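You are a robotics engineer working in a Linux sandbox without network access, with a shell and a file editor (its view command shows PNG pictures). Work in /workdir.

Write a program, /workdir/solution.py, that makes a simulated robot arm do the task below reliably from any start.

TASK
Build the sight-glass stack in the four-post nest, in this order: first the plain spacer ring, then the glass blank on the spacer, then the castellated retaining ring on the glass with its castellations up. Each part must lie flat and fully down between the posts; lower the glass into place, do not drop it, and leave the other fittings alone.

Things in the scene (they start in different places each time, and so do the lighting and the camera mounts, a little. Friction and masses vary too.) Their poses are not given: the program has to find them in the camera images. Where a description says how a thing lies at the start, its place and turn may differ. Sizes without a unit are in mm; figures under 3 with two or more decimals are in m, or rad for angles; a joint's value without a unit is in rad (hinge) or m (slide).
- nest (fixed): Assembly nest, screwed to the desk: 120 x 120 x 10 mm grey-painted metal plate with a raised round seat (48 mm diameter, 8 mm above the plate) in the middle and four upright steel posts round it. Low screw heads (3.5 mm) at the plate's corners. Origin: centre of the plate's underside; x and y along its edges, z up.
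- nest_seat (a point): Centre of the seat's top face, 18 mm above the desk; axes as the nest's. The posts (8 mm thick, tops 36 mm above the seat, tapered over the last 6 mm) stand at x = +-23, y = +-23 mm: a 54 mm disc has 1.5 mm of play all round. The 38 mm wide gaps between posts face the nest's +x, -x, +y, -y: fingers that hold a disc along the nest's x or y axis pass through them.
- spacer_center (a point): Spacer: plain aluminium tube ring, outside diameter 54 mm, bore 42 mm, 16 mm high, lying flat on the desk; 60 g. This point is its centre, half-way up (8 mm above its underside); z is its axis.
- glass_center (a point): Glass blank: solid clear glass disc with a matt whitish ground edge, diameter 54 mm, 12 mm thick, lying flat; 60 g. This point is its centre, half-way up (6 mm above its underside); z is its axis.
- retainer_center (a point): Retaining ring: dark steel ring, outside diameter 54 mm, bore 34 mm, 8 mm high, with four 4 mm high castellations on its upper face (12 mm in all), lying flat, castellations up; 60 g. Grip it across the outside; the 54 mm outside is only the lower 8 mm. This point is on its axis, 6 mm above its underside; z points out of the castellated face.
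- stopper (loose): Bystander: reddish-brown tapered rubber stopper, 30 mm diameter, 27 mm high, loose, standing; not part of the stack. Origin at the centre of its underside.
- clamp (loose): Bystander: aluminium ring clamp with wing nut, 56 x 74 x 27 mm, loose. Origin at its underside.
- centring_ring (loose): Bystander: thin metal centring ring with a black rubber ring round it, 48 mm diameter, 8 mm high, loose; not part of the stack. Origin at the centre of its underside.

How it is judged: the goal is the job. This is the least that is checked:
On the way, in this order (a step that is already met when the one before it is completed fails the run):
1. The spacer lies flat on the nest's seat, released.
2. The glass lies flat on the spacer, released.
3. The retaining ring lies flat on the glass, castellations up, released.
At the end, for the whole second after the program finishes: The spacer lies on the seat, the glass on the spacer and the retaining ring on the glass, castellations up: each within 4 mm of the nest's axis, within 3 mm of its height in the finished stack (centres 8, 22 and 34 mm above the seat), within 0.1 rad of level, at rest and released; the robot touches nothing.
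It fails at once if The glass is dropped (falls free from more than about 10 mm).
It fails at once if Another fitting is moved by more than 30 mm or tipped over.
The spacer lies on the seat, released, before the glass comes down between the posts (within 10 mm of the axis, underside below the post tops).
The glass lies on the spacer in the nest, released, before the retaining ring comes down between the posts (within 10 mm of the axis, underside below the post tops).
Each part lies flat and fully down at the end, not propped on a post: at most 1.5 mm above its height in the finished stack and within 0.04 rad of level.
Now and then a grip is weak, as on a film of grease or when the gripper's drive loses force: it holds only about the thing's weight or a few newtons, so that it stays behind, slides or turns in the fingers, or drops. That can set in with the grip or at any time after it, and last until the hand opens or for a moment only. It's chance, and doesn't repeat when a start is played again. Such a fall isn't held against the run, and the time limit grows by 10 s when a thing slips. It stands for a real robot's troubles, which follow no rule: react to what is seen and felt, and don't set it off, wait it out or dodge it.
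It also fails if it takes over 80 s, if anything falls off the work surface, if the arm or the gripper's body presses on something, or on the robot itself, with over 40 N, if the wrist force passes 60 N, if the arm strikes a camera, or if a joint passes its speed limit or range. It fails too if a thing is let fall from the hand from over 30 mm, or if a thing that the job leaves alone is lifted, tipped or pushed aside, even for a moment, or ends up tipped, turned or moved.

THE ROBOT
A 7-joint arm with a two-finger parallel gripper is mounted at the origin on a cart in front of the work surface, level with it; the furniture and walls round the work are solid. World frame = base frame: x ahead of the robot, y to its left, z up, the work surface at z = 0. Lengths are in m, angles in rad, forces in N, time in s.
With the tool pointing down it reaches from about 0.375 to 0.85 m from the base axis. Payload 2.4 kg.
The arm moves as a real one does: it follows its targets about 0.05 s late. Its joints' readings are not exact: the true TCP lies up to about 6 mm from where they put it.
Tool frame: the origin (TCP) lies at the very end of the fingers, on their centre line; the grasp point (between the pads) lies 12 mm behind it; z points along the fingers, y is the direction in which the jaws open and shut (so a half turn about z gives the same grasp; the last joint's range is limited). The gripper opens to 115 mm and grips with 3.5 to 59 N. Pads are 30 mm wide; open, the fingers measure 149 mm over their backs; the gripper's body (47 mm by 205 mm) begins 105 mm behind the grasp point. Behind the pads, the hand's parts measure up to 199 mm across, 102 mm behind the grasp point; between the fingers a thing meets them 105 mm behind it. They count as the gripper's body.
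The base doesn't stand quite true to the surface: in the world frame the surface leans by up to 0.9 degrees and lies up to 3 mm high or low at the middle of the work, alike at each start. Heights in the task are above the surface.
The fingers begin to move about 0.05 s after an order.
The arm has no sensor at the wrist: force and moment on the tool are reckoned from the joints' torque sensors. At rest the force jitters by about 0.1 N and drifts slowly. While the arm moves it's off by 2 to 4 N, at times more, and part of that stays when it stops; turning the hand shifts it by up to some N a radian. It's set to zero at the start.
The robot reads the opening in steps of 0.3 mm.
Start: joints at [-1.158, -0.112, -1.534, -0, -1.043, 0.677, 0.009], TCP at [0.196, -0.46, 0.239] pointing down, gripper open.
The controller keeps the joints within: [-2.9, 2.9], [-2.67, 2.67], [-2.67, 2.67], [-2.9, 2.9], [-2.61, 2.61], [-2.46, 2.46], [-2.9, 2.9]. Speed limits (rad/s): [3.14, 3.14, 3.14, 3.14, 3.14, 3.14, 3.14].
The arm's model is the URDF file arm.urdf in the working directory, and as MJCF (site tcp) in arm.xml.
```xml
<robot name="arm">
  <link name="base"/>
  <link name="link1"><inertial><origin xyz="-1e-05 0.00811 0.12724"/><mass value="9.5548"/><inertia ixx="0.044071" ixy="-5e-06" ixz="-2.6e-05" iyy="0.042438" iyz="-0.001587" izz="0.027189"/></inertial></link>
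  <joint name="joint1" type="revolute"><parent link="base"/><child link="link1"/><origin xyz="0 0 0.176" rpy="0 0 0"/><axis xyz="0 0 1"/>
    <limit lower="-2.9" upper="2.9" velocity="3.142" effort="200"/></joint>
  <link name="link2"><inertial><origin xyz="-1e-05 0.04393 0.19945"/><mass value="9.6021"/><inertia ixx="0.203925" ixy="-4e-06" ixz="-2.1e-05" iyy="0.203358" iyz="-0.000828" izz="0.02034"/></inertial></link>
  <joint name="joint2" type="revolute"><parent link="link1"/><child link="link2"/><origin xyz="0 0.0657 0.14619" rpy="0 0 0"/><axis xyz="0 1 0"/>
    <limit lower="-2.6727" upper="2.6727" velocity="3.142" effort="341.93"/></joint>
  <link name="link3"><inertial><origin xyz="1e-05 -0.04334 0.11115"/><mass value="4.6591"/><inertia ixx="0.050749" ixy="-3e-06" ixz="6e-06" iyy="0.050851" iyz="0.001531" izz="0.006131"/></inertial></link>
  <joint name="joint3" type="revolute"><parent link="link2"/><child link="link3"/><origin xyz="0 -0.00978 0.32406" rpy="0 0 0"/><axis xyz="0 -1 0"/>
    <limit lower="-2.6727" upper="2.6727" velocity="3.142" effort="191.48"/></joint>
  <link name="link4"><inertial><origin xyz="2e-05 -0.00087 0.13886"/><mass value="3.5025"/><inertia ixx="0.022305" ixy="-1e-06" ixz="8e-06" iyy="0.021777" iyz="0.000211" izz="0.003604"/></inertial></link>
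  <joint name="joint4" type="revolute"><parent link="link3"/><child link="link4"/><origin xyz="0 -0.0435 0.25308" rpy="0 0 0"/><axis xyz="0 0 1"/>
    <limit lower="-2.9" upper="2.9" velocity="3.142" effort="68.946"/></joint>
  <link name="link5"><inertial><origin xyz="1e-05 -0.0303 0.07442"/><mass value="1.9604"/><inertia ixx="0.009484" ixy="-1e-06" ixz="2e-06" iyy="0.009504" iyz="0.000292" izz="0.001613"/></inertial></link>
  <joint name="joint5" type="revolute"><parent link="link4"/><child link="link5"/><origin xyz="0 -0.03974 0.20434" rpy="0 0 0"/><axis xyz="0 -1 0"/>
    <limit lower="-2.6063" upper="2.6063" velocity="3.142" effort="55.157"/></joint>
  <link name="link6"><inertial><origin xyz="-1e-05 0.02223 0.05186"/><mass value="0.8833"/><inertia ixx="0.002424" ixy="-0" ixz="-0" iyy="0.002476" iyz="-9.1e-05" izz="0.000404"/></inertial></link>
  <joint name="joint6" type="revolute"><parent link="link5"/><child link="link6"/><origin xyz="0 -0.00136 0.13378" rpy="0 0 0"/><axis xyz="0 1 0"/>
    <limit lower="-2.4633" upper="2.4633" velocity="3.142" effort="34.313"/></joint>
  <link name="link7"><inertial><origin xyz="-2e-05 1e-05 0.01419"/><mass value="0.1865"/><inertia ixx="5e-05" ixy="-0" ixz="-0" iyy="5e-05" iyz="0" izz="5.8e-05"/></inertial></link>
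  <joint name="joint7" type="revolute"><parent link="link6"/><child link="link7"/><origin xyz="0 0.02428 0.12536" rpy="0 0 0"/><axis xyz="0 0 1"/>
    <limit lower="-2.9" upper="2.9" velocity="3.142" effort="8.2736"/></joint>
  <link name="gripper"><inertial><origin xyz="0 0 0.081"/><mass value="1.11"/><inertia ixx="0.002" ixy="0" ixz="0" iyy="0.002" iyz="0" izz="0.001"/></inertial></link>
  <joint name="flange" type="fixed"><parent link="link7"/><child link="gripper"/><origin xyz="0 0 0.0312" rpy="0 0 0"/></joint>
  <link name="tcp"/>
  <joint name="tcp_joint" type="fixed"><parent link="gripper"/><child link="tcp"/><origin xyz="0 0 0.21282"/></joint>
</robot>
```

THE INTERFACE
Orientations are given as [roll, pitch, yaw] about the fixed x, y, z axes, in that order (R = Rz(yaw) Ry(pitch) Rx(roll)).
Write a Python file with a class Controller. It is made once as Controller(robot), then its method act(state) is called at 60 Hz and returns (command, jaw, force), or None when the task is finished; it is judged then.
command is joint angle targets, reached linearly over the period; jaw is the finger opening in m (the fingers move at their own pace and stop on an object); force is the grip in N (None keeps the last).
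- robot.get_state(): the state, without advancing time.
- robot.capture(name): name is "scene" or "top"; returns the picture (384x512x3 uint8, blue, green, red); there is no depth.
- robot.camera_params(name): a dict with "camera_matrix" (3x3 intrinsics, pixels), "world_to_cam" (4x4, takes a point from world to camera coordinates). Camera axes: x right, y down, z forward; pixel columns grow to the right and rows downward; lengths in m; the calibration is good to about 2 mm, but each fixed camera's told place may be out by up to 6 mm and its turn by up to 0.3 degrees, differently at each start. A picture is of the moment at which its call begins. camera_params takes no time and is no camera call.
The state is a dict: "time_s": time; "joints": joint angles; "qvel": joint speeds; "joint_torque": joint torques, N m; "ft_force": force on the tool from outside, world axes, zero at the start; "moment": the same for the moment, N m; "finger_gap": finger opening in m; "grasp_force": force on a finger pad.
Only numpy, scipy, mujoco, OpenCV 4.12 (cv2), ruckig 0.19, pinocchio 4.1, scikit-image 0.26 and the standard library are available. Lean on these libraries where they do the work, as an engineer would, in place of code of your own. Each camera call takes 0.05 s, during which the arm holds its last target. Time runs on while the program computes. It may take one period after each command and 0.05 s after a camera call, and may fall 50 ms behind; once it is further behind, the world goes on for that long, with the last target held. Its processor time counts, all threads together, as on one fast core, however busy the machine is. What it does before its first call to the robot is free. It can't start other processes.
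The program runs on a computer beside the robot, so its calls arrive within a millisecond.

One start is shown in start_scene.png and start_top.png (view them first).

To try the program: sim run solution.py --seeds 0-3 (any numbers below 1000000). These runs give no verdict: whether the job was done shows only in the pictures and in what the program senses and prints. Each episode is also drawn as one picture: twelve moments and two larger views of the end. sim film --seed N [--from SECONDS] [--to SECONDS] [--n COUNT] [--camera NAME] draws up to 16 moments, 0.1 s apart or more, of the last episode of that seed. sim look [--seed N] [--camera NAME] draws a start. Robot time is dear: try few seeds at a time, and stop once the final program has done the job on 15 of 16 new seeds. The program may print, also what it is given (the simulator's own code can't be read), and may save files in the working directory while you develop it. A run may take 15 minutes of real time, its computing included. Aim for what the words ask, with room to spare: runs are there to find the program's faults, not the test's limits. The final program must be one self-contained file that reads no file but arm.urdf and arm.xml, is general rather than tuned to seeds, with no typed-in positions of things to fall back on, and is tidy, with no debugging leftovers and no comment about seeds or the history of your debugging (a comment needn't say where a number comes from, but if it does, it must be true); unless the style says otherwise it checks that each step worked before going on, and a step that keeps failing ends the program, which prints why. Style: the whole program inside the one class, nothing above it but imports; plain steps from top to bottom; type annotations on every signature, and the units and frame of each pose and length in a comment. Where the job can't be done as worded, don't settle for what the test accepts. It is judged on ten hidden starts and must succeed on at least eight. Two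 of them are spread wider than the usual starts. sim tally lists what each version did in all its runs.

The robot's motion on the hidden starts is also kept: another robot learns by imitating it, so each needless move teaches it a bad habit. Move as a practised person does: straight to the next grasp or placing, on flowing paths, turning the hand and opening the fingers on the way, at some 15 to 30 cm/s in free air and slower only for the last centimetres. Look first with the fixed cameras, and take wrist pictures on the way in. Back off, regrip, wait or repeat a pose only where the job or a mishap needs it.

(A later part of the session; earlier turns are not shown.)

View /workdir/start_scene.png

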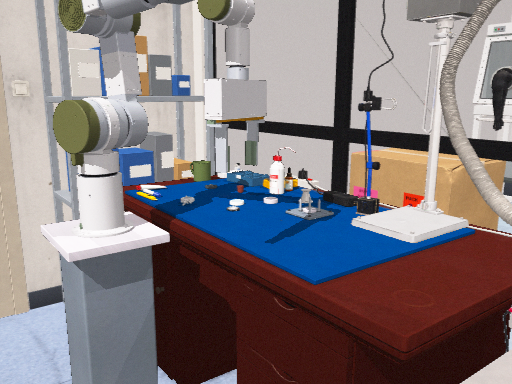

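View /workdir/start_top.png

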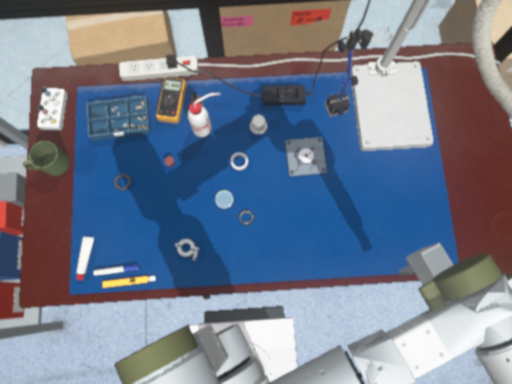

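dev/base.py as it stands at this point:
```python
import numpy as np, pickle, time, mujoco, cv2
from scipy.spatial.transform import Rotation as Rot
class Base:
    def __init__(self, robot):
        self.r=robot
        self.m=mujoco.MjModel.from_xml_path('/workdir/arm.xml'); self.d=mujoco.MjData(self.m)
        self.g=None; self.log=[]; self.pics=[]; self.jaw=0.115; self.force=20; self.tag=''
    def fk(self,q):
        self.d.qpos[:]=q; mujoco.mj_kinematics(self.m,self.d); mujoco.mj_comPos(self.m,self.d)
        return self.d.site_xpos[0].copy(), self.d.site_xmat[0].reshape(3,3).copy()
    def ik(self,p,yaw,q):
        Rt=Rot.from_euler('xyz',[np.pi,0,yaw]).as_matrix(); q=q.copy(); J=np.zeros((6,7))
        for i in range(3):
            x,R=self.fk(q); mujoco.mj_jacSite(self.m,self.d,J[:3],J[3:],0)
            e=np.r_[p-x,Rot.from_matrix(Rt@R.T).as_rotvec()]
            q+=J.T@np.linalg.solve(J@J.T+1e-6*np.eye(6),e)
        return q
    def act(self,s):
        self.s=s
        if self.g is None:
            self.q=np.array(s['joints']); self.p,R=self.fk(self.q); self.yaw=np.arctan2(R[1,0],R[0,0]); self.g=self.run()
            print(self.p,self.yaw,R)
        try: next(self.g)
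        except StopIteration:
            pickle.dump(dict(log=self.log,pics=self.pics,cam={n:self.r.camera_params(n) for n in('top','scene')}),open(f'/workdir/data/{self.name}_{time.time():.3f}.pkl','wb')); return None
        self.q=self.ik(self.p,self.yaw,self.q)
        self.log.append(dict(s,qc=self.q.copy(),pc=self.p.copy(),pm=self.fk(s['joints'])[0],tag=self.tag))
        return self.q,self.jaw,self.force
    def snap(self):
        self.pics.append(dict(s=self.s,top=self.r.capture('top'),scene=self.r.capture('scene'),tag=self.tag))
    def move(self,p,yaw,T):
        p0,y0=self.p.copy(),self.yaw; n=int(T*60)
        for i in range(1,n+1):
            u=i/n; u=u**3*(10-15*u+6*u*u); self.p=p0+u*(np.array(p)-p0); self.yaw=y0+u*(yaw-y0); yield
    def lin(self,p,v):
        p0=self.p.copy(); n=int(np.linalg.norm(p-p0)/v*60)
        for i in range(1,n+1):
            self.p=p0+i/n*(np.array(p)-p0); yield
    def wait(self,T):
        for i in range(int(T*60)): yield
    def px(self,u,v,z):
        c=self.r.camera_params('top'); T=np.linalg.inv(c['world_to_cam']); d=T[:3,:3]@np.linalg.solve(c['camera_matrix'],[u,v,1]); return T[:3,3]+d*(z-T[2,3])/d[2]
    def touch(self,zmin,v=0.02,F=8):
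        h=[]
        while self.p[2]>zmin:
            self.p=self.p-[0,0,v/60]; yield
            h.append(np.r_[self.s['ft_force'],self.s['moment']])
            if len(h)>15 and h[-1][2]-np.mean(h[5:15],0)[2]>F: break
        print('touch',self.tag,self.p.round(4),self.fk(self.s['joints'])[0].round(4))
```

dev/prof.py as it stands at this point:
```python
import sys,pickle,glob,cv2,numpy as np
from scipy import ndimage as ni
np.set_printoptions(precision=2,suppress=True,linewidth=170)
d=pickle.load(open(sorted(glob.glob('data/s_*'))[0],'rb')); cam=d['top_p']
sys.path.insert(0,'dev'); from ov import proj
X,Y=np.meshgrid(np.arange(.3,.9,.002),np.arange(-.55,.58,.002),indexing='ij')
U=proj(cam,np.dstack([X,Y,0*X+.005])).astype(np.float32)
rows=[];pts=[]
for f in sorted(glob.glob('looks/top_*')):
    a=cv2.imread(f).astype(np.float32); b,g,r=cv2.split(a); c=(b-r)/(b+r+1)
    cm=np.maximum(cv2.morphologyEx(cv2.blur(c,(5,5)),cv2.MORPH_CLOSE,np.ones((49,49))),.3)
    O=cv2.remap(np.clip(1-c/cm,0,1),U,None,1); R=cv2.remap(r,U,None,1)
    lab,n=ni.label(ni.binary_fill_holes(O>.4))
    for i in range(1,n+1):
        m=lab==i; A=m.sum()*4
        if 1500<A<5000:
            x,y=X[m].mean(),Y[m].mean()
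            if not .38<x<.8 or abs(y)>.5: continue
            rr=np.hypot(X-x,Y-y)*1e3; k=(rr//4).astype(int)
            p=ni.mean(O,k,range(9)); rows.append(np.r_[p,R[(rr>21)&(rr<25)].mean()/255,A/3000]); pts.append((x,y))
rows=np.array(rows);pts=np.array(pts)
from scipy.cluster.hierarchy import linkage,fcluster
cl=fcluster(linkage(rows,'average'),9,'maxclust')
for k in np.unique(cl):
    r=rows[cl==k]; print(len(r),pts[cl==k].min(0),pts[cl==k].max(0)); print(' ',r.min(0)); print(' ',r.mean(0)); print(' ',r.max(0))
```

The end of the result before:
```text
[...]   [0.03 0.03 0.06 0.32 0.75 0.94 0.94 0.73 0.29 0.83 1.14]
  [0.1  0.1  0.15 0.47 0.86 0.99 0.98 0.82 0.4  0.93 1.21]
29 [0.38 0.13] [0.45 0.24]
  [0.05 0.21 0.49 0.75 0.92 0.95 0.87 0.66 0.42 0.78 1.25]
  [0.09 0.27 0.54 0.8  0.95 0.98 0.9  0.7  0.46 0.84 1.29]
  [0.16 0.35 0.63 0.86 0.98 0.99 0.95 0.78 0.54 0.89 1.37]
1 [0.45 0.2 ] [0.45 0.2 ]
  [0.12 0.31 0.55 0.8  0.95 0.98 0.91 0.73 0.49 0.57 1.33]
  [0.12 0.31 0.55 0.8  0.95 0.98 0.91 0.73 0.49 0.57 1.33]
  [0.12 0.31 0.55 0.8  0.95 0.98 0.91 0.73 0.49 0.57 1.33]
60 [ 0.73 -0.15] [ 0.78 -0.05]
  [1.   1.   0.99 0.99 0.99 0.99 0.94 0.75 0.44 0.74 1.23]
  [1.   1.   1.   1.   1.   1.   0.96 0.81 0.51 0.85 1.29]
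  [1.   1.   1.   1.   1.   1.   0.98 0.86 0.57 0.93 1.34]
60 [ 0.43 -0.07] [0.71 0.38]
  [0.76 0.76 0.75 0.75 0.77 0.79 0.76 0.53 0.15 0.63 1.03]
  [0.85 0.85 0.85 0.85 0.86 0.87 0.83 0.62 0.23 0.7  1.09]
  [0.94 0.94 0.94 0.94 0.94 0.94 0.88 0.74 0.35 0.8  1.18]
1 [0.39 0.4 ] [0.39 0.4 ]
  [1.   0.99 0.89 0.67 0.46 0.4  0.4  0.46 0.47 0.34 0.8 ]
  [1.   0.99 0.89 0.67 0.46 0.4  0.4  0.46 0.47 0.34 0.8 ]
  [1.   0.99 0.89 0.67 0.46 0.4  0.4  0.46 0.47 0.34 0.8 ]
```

```bash
cd /workdir; cat dev/base.py > dev/e3.py; cat >> dev/e3.py <<'E'
class Controller(Base):
    name='e3'
    def run(self):
        self.snap(); xy=[0.37,-0.47]
        yield from self.move([*xy,0.015],self.yaw,1.5)
        while self.s['grasp_force']==0:
            self.p=self.p-[0,0,.012/60]; yield
        print('touch',self.fk(self.s['joints'])[0].round(4)); yield from self.wait(.1)
E
sim run dev/e3.py --seeds 0-3 | grep -E "seed|touch"
```

```text
seed 0: ran (3.97 s)
    touch [ 0.3704 -0.4701  0.0041]
seed 1: ran (3.97 s)
    touch [ 0.3704 -0.4701  0.0041]
seed 2: ran (3.97 s)
    touch [ 0.3705 -0.4701  0.0041]
seed 3: ran (3.97 s)
    touch [ 0.3704 -0.4701  0.0041]
seed 0 drawn, picture: /workdir/pics/film_10_0.png
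seed 1 drawn, picture: /workdir/pics/film_10_1.png
seed 2 drawn, picture: /workdir/pics/film_10_2.png
seed 3 drawn, picture: /workdir/pics/film_10_3.png
```

```bash
cd /workdir; sed "s/Rt=Rot.from_euler('xyz',\[np.pi,0,yaw\]).as_matrix()/Rt=(Rot.from_rotvec([-0.008,0.008,0])*Rot.from_euler('xyz',[np.pi,0,yaw])).as_matrix()/" dev/base.py > dev/e4.py; cat >> dev/e4.py <<'E'
class Controller(Base):
    name='e4'
    def run(self):
        self.jaw=0
        for x,y,yaw,jaw in [(.42,-.3,2.4,0),(.68,-.19,2.6,0),(.52,-.16,2.8,0),(.52,-.16,2.8,.115),(.52,-.16,4.37,.115),(.39,.02,3.14,0),(.66,0.,3.14,0),(.55,.2,3.14,0),(.66,.3,3.14,0),(.57,.44,3.14,0),(.4,.36,3.14,0)]:
            self.jaw=jaw
            yield from self.move([x,y,0.085],yaw,1.3)
            yield from self.move([x,y,0.0003-.008*(x-.42)-.008*(y+.12)+.008],yaw,.7)
            while self.s['grasp_force']==0:
                self.p=self.p-[0,0,.012/60]; yield
            print('touch',self.fk(self.s['joints'])[0].round(5),yaw,jaw)
            yield from self.move([x,y,0.085],yaw,.5)
E
sim run dev/e4.py --seeds 0 | tee /tmp/o | grep -E "seed|touch|peak"; python - <<'E'
import re,numpy as np
P=np.array([[float(v) for v in re.findall(r'-?\d+\.?\d*(?:e-?\+?\d+)?',l)] for l in open('/tmp/o') if 'touch [' in l])
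k=P[:,4]==0; A=np.c_[np.ones(len(P)),P[:,:2]]; c=np.linalg.lstsq(A[k],P[k,2],rcond=None)[0]; print(c,((P[:,2]-A@c)*1e3).round(2))
E
```

```text
seed 0: ran (36.9 s, 0.07 s of it while the program computed)
  peaks (forces smoothed over 0.04 s; joint_speed as a share of its limit): {'wrist_N': 6.06, 'joint_speed': 0.72}
    touch [ 0.42019 -0.29994  0.00175] 2.4 0
    touch [ 0.68015 -0.19014 -0.00131] 2.6 0
    touch [ 5.2018e-01 -1.5991e-01 -1.6000e-04] 2.8 0
    touch [ 5.2007e-01 -1.6023e-01 -1.7000e-04] 2.8 0.115
    touch [ 5.2013e-01 -1.6023e-01  3.7000e-04] 4.37 0.115
    touch [ 0.39008  0.02033 -0.00077] 3.14 0
    touch [ 6.6017e-01  5.0000e-05 -2.7200e-03] 3.14 0
    touch [ 0.55003  0.20043 -0.00345] 3.14 0
    touch [ 0.66009  0.30018 -0.00526] 3.14 0
    touch [ 0.57004  0.44014 -0.00587] 3.14 0
    touch [ 0.40009  0.36012 -0.00375] 3.14 0
seed 0 drawn, picture: /workdir/pics/film_11_0.png
[ 0.00254047 -0.00796425 -0.00859508] [-0.02 -0.07  0.07  0.05  0.59 -0.03 -0.    0.11  0.04 -0.09 -0.01]
```

```bash
cd /workdir; cat > solution.py <<'E'
import itertools
from collections import deque
from collections.abc import Generator
from typing import Any

import cv2
import mujoco
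import numpy as np
import ruckig
from scipy.interpolate import make_interp_spline, BSpline
from scipy.optimize import least_squares
from scipy.spatial.transform import Rotation
from scipy.special import ndtr


class Controller:
    DT = 1 / 60
    DESK = np.array([0.00254, -0.00796, -0.00860])
    PARTS = ("spacer", "glass", "retainer")
    THICKNESS = {"spacer": 0.016, "glass": 0.012, "retainer": 0.008}
    REST_HEIGHT = {"spacer": 0.018, "glass": 0.034, "retainer": 0.046}
    RADIUS = 0.027
    POST_TOP = 0.054
    PLATE_HALF = 0.060
    PROFILE = {
        "spacer": (0.03, 0.03, 0.06, 0.32, 0.75, 0.94, 0.94, 0.73, 0.29),
        "glass": (0.85, 0.85, 0.85, 0.85, 0.86, 0.87, 0.83, 0.62, 0.23),
        "retainer": (0.03, 0.03, 0.10, 0.39, 0.74, 0.87, 0.71, 0.33, 0.08),
    }
    MAP_STEP = 0.002
    OPEN = 0.078
    SHUT = 0.044
    GRIP = 45.0
    TIP_HEIGHT = 0.0017
    SIDE_STEP = 0.003
    CARRY_HEIGHT = 0.095
    SPEED = 0.28

    def __init__(self, robot: Any) -> None:
        self.robot = robot
        self.model = mujoco.MjModel.from_xml_path("arm.xml")
        self.data = mujoco.MjData(self.model)
        self.lean = Rotation.from_rotvec([self.DESK[2], -self.DESK[1], 0.0])
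        self.grid = np.dstack(np.meshgrid(np.arange(0.26, 0.90, self.MAP_STEP), np.arange(-0.58, 0.60, self.MAP_STEP), indexing="ij"))
        self.error = np.zeros(8)
        self.covariance = np.diag(np.square([0.004] * 3 + [0.0025] * 3 + [0.0007] * 2))
        self.wrenches = deque(maxlen=10)
        self.seen = {}
        self.steps = self.build_stack()

        self.state = robot.get_state()
        self.joints = np.array(self.state["joints"])
        self.position, rotation = self.forward(self.joints)
        self.yaw = float(np.arctan2(rotation[1, 0], rotation[0, 0]))
        self.start = self.position.copy()
        self.jaw = self.state["finger_gap"]
        camera = robot.camera_params("top")
        self.intrinsics = np.array(camera["camera_matrix"])
        self.world_to_cam = np.array(camera["world_to_cam"])
        self.eye = np.linalg.inv(self.world_to_cam)[:3, 3]

    def act(self, state: dict) -> tuple[np.ndarray, float, float] | None:
        self.state = state
        force = np.array(state["ft_force"])
        self.wrenches.append(np.r_[force, state["moment"] - np.cross([0, 0, -0.2128], force)])
        try:
            next(self.steps)
        except StopIteration:
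            return None
        except RuntimeError as reason:
            print(f"Stopped: {reason}")
            return None
        self.joints = self.inverse(self.position, self.yaw, self.joints)
        return self.joints, self.jaw, self.GRIP

    def build_stack(self) -> Generator:
        picture = self.robot.capture("top")
        self.find_hand(picture)
        cover = self.cover_of(picture)
        self.find_nest(cover)
        self.map_obstacles(picture, cover)
        for part in self.PARTS:
            self.seen[part] = self.find_part(part, cover)
            if self.seen[part] is None:
                raise RuntimeError(f"the {part} is not in sight")
        for part in self.PARTS:
            grasp_yaw, nest_yaw = self.choose_yaws(part)
            if not (yield from self.pick(part, grasp_yaw)):
                raise RuntimeError("pick")
            if not (yield from self.place(part, nest_yaw)):
                raise RuntimeError("place")
            print(f"The {part} is in the nest.")
        yield from self.follow(np.array([self.position, self.position + [0, 0, 0.06]]), self.yaw)

    def pick(self, part: str, yaw: float) -> Generator:
        seen = self.seen[part]
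        along, across = self.hand_axes(yaw)
        aim = seen[:2] + self.sensitivity(seen) @ self.error + self.SIDE_STEP * across
        self.jaw = self.OPEN
        yield from self.follow(self.plan_path(self.above(aim, 0.020), yaw, 0.020), yaw, 0.05)
        floor = self.above(aim, self.TIP_HEIGHT)[2]
        while self.position[2] > floor and self.state["grasp_force"] < 0.5:
            self.position[2] -= min(0.05, 0.008 + 6 * (self.position[2] - floor)) * self.DT
            yield
        if self.height() > 0.005:
            return False
        self.jaw = self.SHUT
        gaps, forces = [], []
        while len(gaps) < 10 or gaps[-3] - gaps[-1] > 0.0005:
            yield
            gaps.append(self.state["finger_gap"])
            forces.append(self.state["grasp_force"])
        self.dbg("close", np.c_[np.array(gaps) * 1e3, forces].T.round(2).tolist())
        if not self.holding():
            return False
        self.grasp = (self.tcp(), along)
        first = np.flatnonzero(np.array(forces) > 0.02)[0]
        if first > 0:
            pushed = max((gaps[first - 1] + gaps[first]) / 4 - self.RADIUS, 0.0)
            row = across @ self.sensitivity(seen)
            options = across @ (self.tcp()[:2] - seen[:2]) + np.array([-pushed, pushed])
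            self.dbg("push", dict(part=part, seen=seen, across=across, options=options, pred=row @ self.error))
            self.update(row[None], options[[np.argmin(np.abs(options - row @ self.error))]], 0.0008)
        return True

    def place(self, part: str, yaw: float) -> Generator:
        seen, (grasp, grasp_along) = self.seen[part], self.grasp
        overhang = np.outer(self.hand_axes(yaw)[0], grasp_along)
        base = self.nest[:2] - overhang @ (seen[:2] - grasp[:2])
        rows = self.sensitivity(self.nest) - overhang @ self.sensitivity(seen)
        rows[:, 6:] = np.eye(2)
        aim = base + rows @ self.error
        tip = grasp[2] - self.above(grasp[:2], 0.0)[2]
        if not (yield from self.follow(self.plan_path(self.above(aim, self.POST_TOP + tip + 0.010), yaw, 0.020), yaw, 0.03, True)):
            return False
        if not (yield from self.insert(self.REST_HEIGHT[part] + tip)):
            return False
        self.dbg("seat", dict(part=part, nest=self.nest, yaw=yaw, base=base, rows=rows, aim=aim, tcp=self.tcp(), dz=self.height() - self.REST_HEIGHT[part] - tip))
        self.update(rows, self.tcp()[:2] - base, 0.001)
        self.jaw = self.OPEN
        while self.state["finger_gap"] < 2 * self.RADIUS + 0.006:
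            yield
        return True

    def insert(self, rest: float) -> Generator:
        zero = None
        start = self.position.copy()
        for _ in range(int(8 / self.DT)):
            if not self.holding():
                return False
            left = self.height() - rest
            if zero is None or self.height() > self.POST_TOP + 0.005:
                zero = np.mean(self.wrenches, axis=0)
            wrench = np.mean(list(self.wrenches)[-3:], axis=0) - zero
            if left < 0.0012 and wrench[2] > 3.0:
                return True
            if left < -0.003:
                return False
            speed = np.clip(0.012 + 5 * left, 0.012, 0.03 if self.height() > self.POST_TOP - 0.006 else 0.05)
            push = wrench[:2] + np.array([wrench[4], -wrench[3]]) / self.RADIUS
            if left > 0.0012 and wrench[2] > 2.5:
                self.position[:2] += 0.008 * self.DT * push / max(np.linalg.norm(push), 5.0)
            self.position[2] -= speed * self.DT * np.clip((7.0 - wrench[2]) / 5.0, -0.5, 1.0)
            if np.linalg.norm((self.position - start)[:2]) > 0.012:
                return False
            yield
        return False

    def holding(self) -> bool:
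        return 0.050 < self.state["finger_gap"] < 0.058

    def dbg(self, *a):
        pass

    # Seeing

    def project(self, points: np.ndarray) -> np.ndarray:
        rays = (points @ self.world_to_cam[:3, :3].T + self.world_to_cam[:3, 3]) @ self.intrinsics.T
        return rays[..., :2] / rays[..., 2:]

    def sample(self, image: np.ndarray, points: np.ndarray) -> np.ndarray:
        return cv2.remap(image, self.project(points).astype(np.float32), None, cv2.INTER_LINEAR, borderMode=cv2.BORDER_REPLICATE)

    def cover_of(self, picture: np.ndarray) -> np.ndarray:
        blue, _, red = cv2.split(picture.astype(np.float32))
        blueness = (blue - red) / (blue + red + 1)
        mat = cv2.morphologyEx(cv2.blur(blueness, (5, 5)), cv2.MORPH_CLOSE, np.ones((59, 59)))
        return np.clip(1 - blueness / np.maximum(mat, 0.3), 0, 1)

    def match(self, cover: np.ndarray, height: float, radii: np.ndarray, profile: tuple) -> tuple[np.ndarray, float]:
        view = self.sample(cover, self.above(self.grid, height))
        half = round(radii[-1] / self.MAP_STEP)
        radius = self.MAP_STEP * np.hypot(*np.mgrid[-half:half + 1, -half:half + 1])
        inside = (radius <= radii[-1]).astype(np.float32)
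        template = np.interp(radius, radii, profile).astype(np.float32)
        misfit = cv2.matchTemplate(view, template, cv2.TM_SQDIFF, mask=inside) / inside.sum()
        best = np.unravel_index(np.argmin(misfit), misfit.shape)
        return self.grid[best[0] + half, best[1] + half], float(np.sqrt(max(misfit[best], 0)))

    def find_part(self, part: str, cover: np.ndarray) -> np.ndarray | None:
        height, radii = self.THICKNESS[part] / 2, np.arange(0.002, 0.036, 0.004)
        rough, misfit = self.match(cover, height, radii, self.PROFILE[part])
        self.dbg("part", part, rough, misfit)
        if misfit > 0.13:
            return None
        patch = np.dstack(np.mgrid[-0.034:0.034:35j, -0.034:0.034:35j])
        values = self.sample(cover, self.above(rough + patch, height))
        inside = np.linalg.norm(patch, axis=2) < 0.034

        def residual(x: np.ndarray) -> np.ndarray:
            radius = np.linalg.norm(patch[inside] - x[:2], axis=1)
            return x[3] * np.interp(radius + x[2], radii, self.PROFILE[part]) - values[inside]

        fit = least_squares(residual, [0, 0, 0, 1], x_scale=[0.001, 0.001, 0.001, 0.1], loss="soft_l1", f_scale=0.1, max_nfev=8)
        return self.above(rough + fit.x[:2], height)

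    def find_nest(self, cover: np.ndarray) -> None:
        rough, misfit = self.match(cover, 0.005, np.array([0, 0.060, 0.066, 0.074, 0.088]), (0.95, 0.95, 0.55, 0.25, 0.03))
        patch = np.dstack(np.mgrid[-0.09:0.09:61j, -0.09:0.09:61j])
        values = self.sample(cover, self.above(rough + patch, 0.005)).ravel()
        points = (patch[..., 0] + 1j * patch[..., 1]).ravel()
        rim = (np.abs(points) > 0.05) & (np.abs(points) < 0.09)
        values, points = values[rim], points[rim]

        def residual(x: np.ndarray) -> np.ndarray:
            local = (points - x[0] - 1j * x[1]) * np.exp(-1j * x[2])
            return x[4] * ndtr((x[3] - np.abs(local.real)) / 0.003) * ndtr((x[3] - np.abs(local.imag)) / 0.003) - values

        yaw = np.angle(-np.sum(values * (points / np.abs(points)) ** 4)) / 4
        fit = least_squares(residual, [0, 0, yaw, self.PLATE_HALF + 0.003, 0.9], x_scale=[0.001, 0.001, 0.02, 0.001, 0.1], loss="cauchy", f_scale=0.1, max_nfev=15)
        self.dbg("nest", rough, misfit, fit.x, np.mean(np.abs(fit.fun)))
        if abs(fit.x[3] - self.PLATE_HALF) > 0.008 or np.mean(np.abs(fit.fun)) > 0.15:
            raise RuntimeError("the nest is not in sight")
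        self.nest, self.nest_yaw = self.above(rough + fit.x[:2], 0.005), float(fit.x[2])

    def find_hand(self, picture: np.ndarray) -> None:
        tcp, rotation = self.forward(self.state["joints"])
        colour = np.ptp(picture, axis=2).astype(np.float32)
        corners = np.array([[-0.0235, 0.06, -0.2128], [-0.0235, 0.1025, -0.2128]])
        box = np.array(list(itertools.product((-0.0235, 0.0235), (-0.1025, 0.1025), (-0.2128, -0.126)))) @ rotation.T + tcp
        outline = box[cv2.convexHull(self.project(box).astype(np.float32), returnPoints=False).ravel()]
        points = np.concatenate([np.linspace(a, b, int(np.linalg.norm(b - a) / 0.003))[2:-2] for a, b in zip(outline, np.roll(outline, -1, 0))])
        edges = np.concatenate([np.tile(np.diff(self.project(np.array([a, b])), axis=0), (int(np.linalg.norm(b - a) / 0.003) - 4, 1)) for a, b in zip(outline, np.roll(outline, -1, 0))])
        normals = edges[:, ::-1] * [1, -1] / np.linalg.norm(edges, axis=1, keepdims=True)
        free = points[:, 0] > tcp[0] + 0.045
        points, normals = points[free], normals[free]
        slope = np.dstack([cv2.Sobel(colour, cv2.CV_32F, 1, 0), cv2.Sobel(colour, cv2.CV_32F, 0, 1)])
        shift = np.zeros(3)
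        for reach in (0.02, 0.002):
            steps = np.linspace(-reach, reach, 27)
            shifts = shift + np.array(list(itertools.product(steps, steps, [0.0])))
            score = np.einsum("spk,pk->s", self.sample(slope, shifts[:, None] + points), normals) / len(points)
            shift = shifts[np.argmax(score)]
        self.dbg("hand", shift, score.max(), points)
        self.update(self.sensitivity(points.mean(axis=0)), -shift[:2], 0.001)

    def map_obstacles(self, picture: np.ndarray, cover: np.ndarray) -> None:
        self.occupied = cover > 0.6
        white = (cover > 0.7) & (picture[..., 0] > 80)
        count, labels, stats, _ = cv2.connectedComponentsWithStats(cv2.morphologyEx(white.astype(np.uint8), cv2.MORPH_CLOSE, np.ones((3, 3))))
        tall = stats[:, 2:4].max(axis=1) > 32
        tall[0] = False
        u, v = self.project(self.nest).round().astype(int)
        tall[labels[v, u]] = False
        self.tall_distance = self.distance_to(tall[labels])

    def distance_to(self, mask: np.ndarray) -> np.ndarray:
        mask = mask.astype(np.uint8)
        pixels = cv2.distanceTransform(1 - mask, cv2.DIST_L2, 5) - cv2.distanceTransform(mask, cv2.DIST_L2, 5)
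        return pixels * np.float32(self.eye[2] / self.intrinsics[0, 0])

    # Calibration

    def sensitivity(self, point: np.ndarray) -> np.ndarray:
        ray = point - self.eye
        moved = np.c_[np.eye(3), np.cross(np.eye(3), ray).T, np.zeros((3, 2))]
        return moved[:2] - np.outer(ray[:2] / ray[2], moved[2])

    def update(self, rows: np.ndarray, measured: np.ndarray, noise: float) -> None:
        gain = self.covariance @ rows.T @ np.linalg.inv(rows @ self.covariance @ rows.T + noise**2 * np.eye(len(rows)))
        self.error = self.error + gain @ (measured - rows @ self.error)
        self.covariance = self.covariance - gain @ rows @ self.covariance

    # Planning

    def hand_clearance(self, distance: np.ndarray, shape: np.ndarray, places: np.ndarray, yaws: np.ndarray) -> np.ndarray:
        turns = Rotation.from_euler("z", yaws[:, None]).as_matrix()
        points = np.einsum("nij,pj->npi", turns, shape) + np.reshape(places, (-1, 1, 3))
        return self.sample(distance, points).min(axis=1)

    FINGERS = np.array(list(itertools.product((-0.015, 0, 0.015), (-0.056, -0.046, -0.036, 0.036, 0.046, 0.056), (0.0, 0.025))))
    BODY = np.array(list(itertools.product((-0.024, 0.024), np.linspace(-0.103, 0.103, 9), (0.11, 0.16))))

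    def choose_yaws(self, part: str) -> tuple[float, float]:
        seen = self.seen[part]
        others = self.occupied.astype(np.uint8)
        cv2.circle(others, self.project(seen).round().astype(int), int(0.037 * self.intrinsics[0, 0] / self.eye[2]), 0, -1)
        distance = self.distance_to(others)
        grasp = self.nest_yaw + np.arange(-36, 108) * np.pi / 36
        nest = self.nest_yaw + np.arange(-2, 6) * np.pi / 2
        costs = []
        for yaws, place, near in ((grasp, self.above(seen[:2], 0.0), distance), (nest, self.above(self.nest[:2], 0.02), None)):
            wrist = np.arctan2(place[1], place[0]) + np.pi - yaws
            cost = 100.0 * (np.abs(wrist) > 2.6)
            cost += 200 * np.maximum(0.015 - self.hand_clearance(self.tall_distance, self.BODY, place, yaws), 0)
            if near is not None:
                cost += 500 * np.maximum(0.014 - self.hand_clearance(near, self.FINGERS, place, yaws), 0)
            costs.append(cost)
        total = (costs[0] + 0.5 * np.abs(grasp - self.yaw))[:, None] + costs[1] + 1.2 * np.abs(grasp[:, None] - nest)
        i, j = np.unravel_index(np.argmin(total), total.shape)
        self.dbg("yaw", part, grasp[i], nest[j], costs[0][i], costs[1][j])
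        return float(grasp[i]), float(nest[j])

    def plan_path(self, goal: np.ndarray, yaw: float, clear: float) -> np.ndarray:
        start = self.position
        leave, arrive = self.above(start[:2], self.CARRY_HEIGHT), self.above(goal[:2], self.CARRY_HEIGHT)
        rise = [start, (start + leave) / 2] if start[2] < leave[2] - 0.01 else []
        leave[2] = max(leave[2], start[2])
        inward = -np.r_[(leave + arrive)[:2], 0] / np.linalg.norm((leave + arrive)[:2])
        best = None
        for bow in (0.0, 0.03, 0.06, 0.10):
            middle = (leave + arrive) / 2 + bow * inward
            share = min(0.5, 0.07 / max(np.linalg.norm(middle - leave), 1e-6))
            corners = rise + [leave, leave + share * (middle - leave), middle, arrive + share * (middle - arrive), arrive, (goal + arrive) / 2, goal]
            knots = np.r_[0, 0, 0, np.linspace(0, 1, len(corners) - 2), 1, 1, 1]
            path = BSpline(knots, np.array(corners), 3)(np.linspace(0, 1, 400))
            yaws = self.yaw + (yaw - self.yaw) * self.turn_share(path)
            room = self.hand_clearance(self.tall_distance, np.r_[self.BODY, self.FINGERS], path[::8], yaws[::8])
            shortfall = np.maximum(0.02 - room, 0).max() + 0.05 * bow
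            if best is None or shortfall < best[0]:
                best = (shortfall, path, bow)
        self.dbg("path", best[0], best[2])
        return best[1]

    def turn_share(self, path: np.ndarray) -> np.ndarray:
        run = np.r_[0, np.cumsum(np.linalg.norm(np.diff(path[:, :2], axis=0), axis=1))]
        share = run / max(run[-1], 1e-9)
        return share**2 * (3 - 2 * share)

    # Moving

    def follow(self, path: np.ndarray, yaw: float, end_speed: float = 0.0, loaded: bool = False) -> Generator:
        yaws = self.yaw + (yaw - self.yaw) * self.turn_share(path)
        poses = np.c_[path, yaws]
        run = np.r_[0, np.cumsum(np.linalg.norm(np.diff(path, axis=0), axis=1))]
        twist = np.max(np.abs(np.diff(yaws)) / np.diff(run))
        request, profile = ruckig.InputParameter(1), ruckig.Trajectory(1)
        request.current_position, request.current_velocity = [0.0], [0.0]
        request.target_position, request.target_velocity = [run[-1]], [end_speed]
        request.max_velocity = [max(min(self.SPEED, 1.8 / max(twist, 1e-6)), end_speed)]
        request.max_acceleration, request.min_acceleration, request.max_jerk = [0.6], [-0.4], [3.0]
        ruckig.Ruckig(1).calculate(request, profile)
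        curve = make_interp_spline(run, poses, k=1)
        for time in np.arange(profile.duration % self.DT, profile.duration + 1e-6, self.DT):
            pose = curve(profile.at_time(min(time, profile.duration))[0][0])
            self.position, self.yaw = pose[:3], float(pose[3])
            yield
            if loaded and not self.holding():
                return False
        return True

    def above(self, xy: np.ndarray, height: float) -> np.ndarray:
        return np.concatenate([xy, (self.DESK[0] + xy @ self.DESK[1:] + height)[..., None]], axis=-1)

    def hand_axes(self, yaw: float) -> tuple[np.ndarray, np.ndarray]:
        return np.array([np.cos(yaw), np.sin(yaw)]), np.array([np.sin(yaw), -np.cos(yaw)])

    def tcp(self) -> np.ndarray:
        return self.forward(self.state["joints"])[0]

    def height(self) -> float:
        tcp = self.tcp()
        return float(tcp[2] - self.above(tcp[:2], 0.0)[2])

    def forward(self, joints: np.ndarray) -> tuple[np.ndarray, np.ndarray]:
        self.data.qpos[:] = joints
        mujoco.mj_kinematics(self.model, self.data)
        site = self.data.site("tcp")
        return site.xpos.copy(), site.xmat.reshape(3, 3).copy()

    def inverse(self, position: np.ndarray, yaw: float, joints: np.ndarray) -> np.ndarray:
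        wanted = self.lean * Rotation.from_euler("xyz", [np.pi, 0, yaw])
        jacobian = np.zeros((6, 7))
        for _ in range(2):
            now, rotation = self.forward(joints)
            mujoco.mj_comPos(self.model, self.data)
            mujoco.mj_jacSite(self.model, self.data, jacobian[:3], jacobian[3:], self.model.site("tcp").id)
            miss = np.r_[position - now, (wanted * Rotation.from_matrix(rotation.T)).as_rotvec()]
            joints = joints + jacobian.T @ np.linalg.solve(jacobian @ jacobian.T + 1e-5 * np.eye(6), miss)
        return joints
E
cat > dev/offline.py <<'E'
import sys,pickle,glob,cv2,numpy as np,time
sys.path.insert(0,'.')
from solution import Controller
np.set_printoptions(precision=4,suppress=True,linewidth=170)
class R:
    def __init__(s,d,img=None): s.d=d; s.img=d['top'] if img is None else img
    def get_state(s): return s.d['state']
    def camera_params(s,n): return s.d[n+'_p']
    def capture(s,n): return s.img
if __name__=='__main__':
  D=[pickle.load(open(f,'rb')) for f in sorted(glob.glob('data/s_*'))]
  ims=[]
  for d in D:
    c=Controller(R(d)); rec={}
    def dbg(*a):
        rec[a[0]]=a[1:]; print(*a[:3] if a[0]=='hand' else a)
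    c.dbg=dbg; t=time.process_time(); c.act(d['state']); print('t',time.process_time()-t)
    im=cv2.resize(d['top'],None,fx=3,fy=3,interpolation=cv2.INTER_CUBIC); im[cv2.resize(c.tall_distance,None,fx=3,fy=3)<0,2]=0
    for p in list(rec['hand'][2]+rec['hand'][0])+list(c.seen.values())+[c.nest]: cv2.circle(im,((c.project(p)+.5)*3).astype(int),1,(0,0,255),-1)
    ims.append(im[200:1000,500:1450])
  cv2.imwrite('m.png',np.vstack([np.hstack(ims[:2]),np.hstack(ims[2:])]))
  P={}
  for f in sorted(glob.glob('looks/top_*')):
    c=Controller(R(D[0],cv2.imread(f)))
    def dbg(*a):
        if a[0]=='part': P.setdefault(a[1],[]).append(a[3])
        if a[0]=='nest': P.setdefault('nest',[]).append([a[2],*a[3],a[4],*a[1]])
        if a[0]=='yaw': P.setdefault('yaw',[]).append([a[2]-a[3],a[4],a[5]])
    c.dbg=dbg; c.act(d['state'])
    for p in c.PARTS[1:]:
        if c.seen.get('retainer') is not None: c.choose_yaws(p)
  for k,v in P.items(): print(k,'\n',np.percentile(v,[0,50,90,100],axis=0))
E
python dev/offline.py
```

View /workdir/m.png

```text
hand [ 0.0065 -0.0045  0.    ] 212.2257460118437
nest [ 0.406 -0.236] 0.2052920013666153 [ 0.0001 -0.0001 -0.4911  0.0633  0.9492] 0.01998846094556766
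part spacer [0.654 0.142] 0.05891193822026253
part glass [0.548 0.226] 0.06051705777645111
part retainer [0.486 0.122] 0.04822973161935806
yaw spacer 2.039586930923387 2.6504521691214022 0.0 0.0
path 0.13220568 0.0
t 0.151236315
hand [ 0.0037 -0.0092  0.    ] 231.0143953371692
nest [ 0.54 -0.35] 0.20126153528690338 [ 0.     -0.0006  0.101   0.0635  0.9511] 0.030689273547388592
part spacer [0.594 0.332] 0.07026054710149765
part glass [0.624 0.   ] 0.046824049204587936
part retainer [0.536 0.09 ] 0.06576492637395859
yaw spacer 1.6717709231180102 1.6717709231180102 0.0 0.0
path 0.101247 0.0
t 0.1455551850000001
hand [-0.0012  0.0032  0.    ] 234.21246632923865
nest [ 0.622 -0.158] 0.20077118277549744 [0.0005 0.0002 0.5382 0.063  0.9508] 0.026077323914058557
part spacer [ 0.452 -0.042] 0.06989708542823792
part glass [0.584 0.228] 0.0448235347867012
part retainer [0.716 0.012] 0.06250891834497452
yaw spacer 2.1089755895626454 2.1089755895626454 0.0 0.0
path 0.12821874 0.0
t 0.13789057500000013
hand [ 0.0051 -0.004   0.    ] 221.63058989294953
nest [ 0.584 -0.33 ] 0.20247264206409454 [-0.0009  0.0001 -0.5843  0.0635  0.9504] 0.029747377302386566
part spacer [0.64  0.168] 0.0954461470246315
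part glass [0.462 0.102] 0.06007891520857811
part retainer [0.474 0.296] 0.08628734946250916
yaw spacer 2.5572516811871546 2.5572516811871546 0.0 0.0
path 0.13863789 0.0
t 0.14979921000000007
nest 
 [[ 0.1786 -0.001  -0.0011 -0.6463  0.062   0.8692  0.0174  0.354  -0.408 ]
 [ 0.2019  0.     -0.0002  0.0322  0.0636  0.9397  0.0264  0.548  -0.23  ]
 [ 0.2132  0.0008  0.0006  0.4708  0.0644  0.9674  0.0351  0.6202 -0.1376]
 [ 0.2241  0.0009  0.0011  0.5655  0.0647  0.9837  0.0402  0.686  -0.108 ]]
spacer 
 [0.0441 0.0665 0.0829 0.114 ]
glass 
 [0.0448 0.0633 0.0846 0.1062]
retainer 
 [0.0425 0.0619 0.0753 0.0976]
yaw 
 [[-1.3963  0.      0.    ]
 [ 0.      0.      0.    ]
 [ 0.096   0.0135  0.    ]
 [ 0.6109  4.7493  0.9092]]
```

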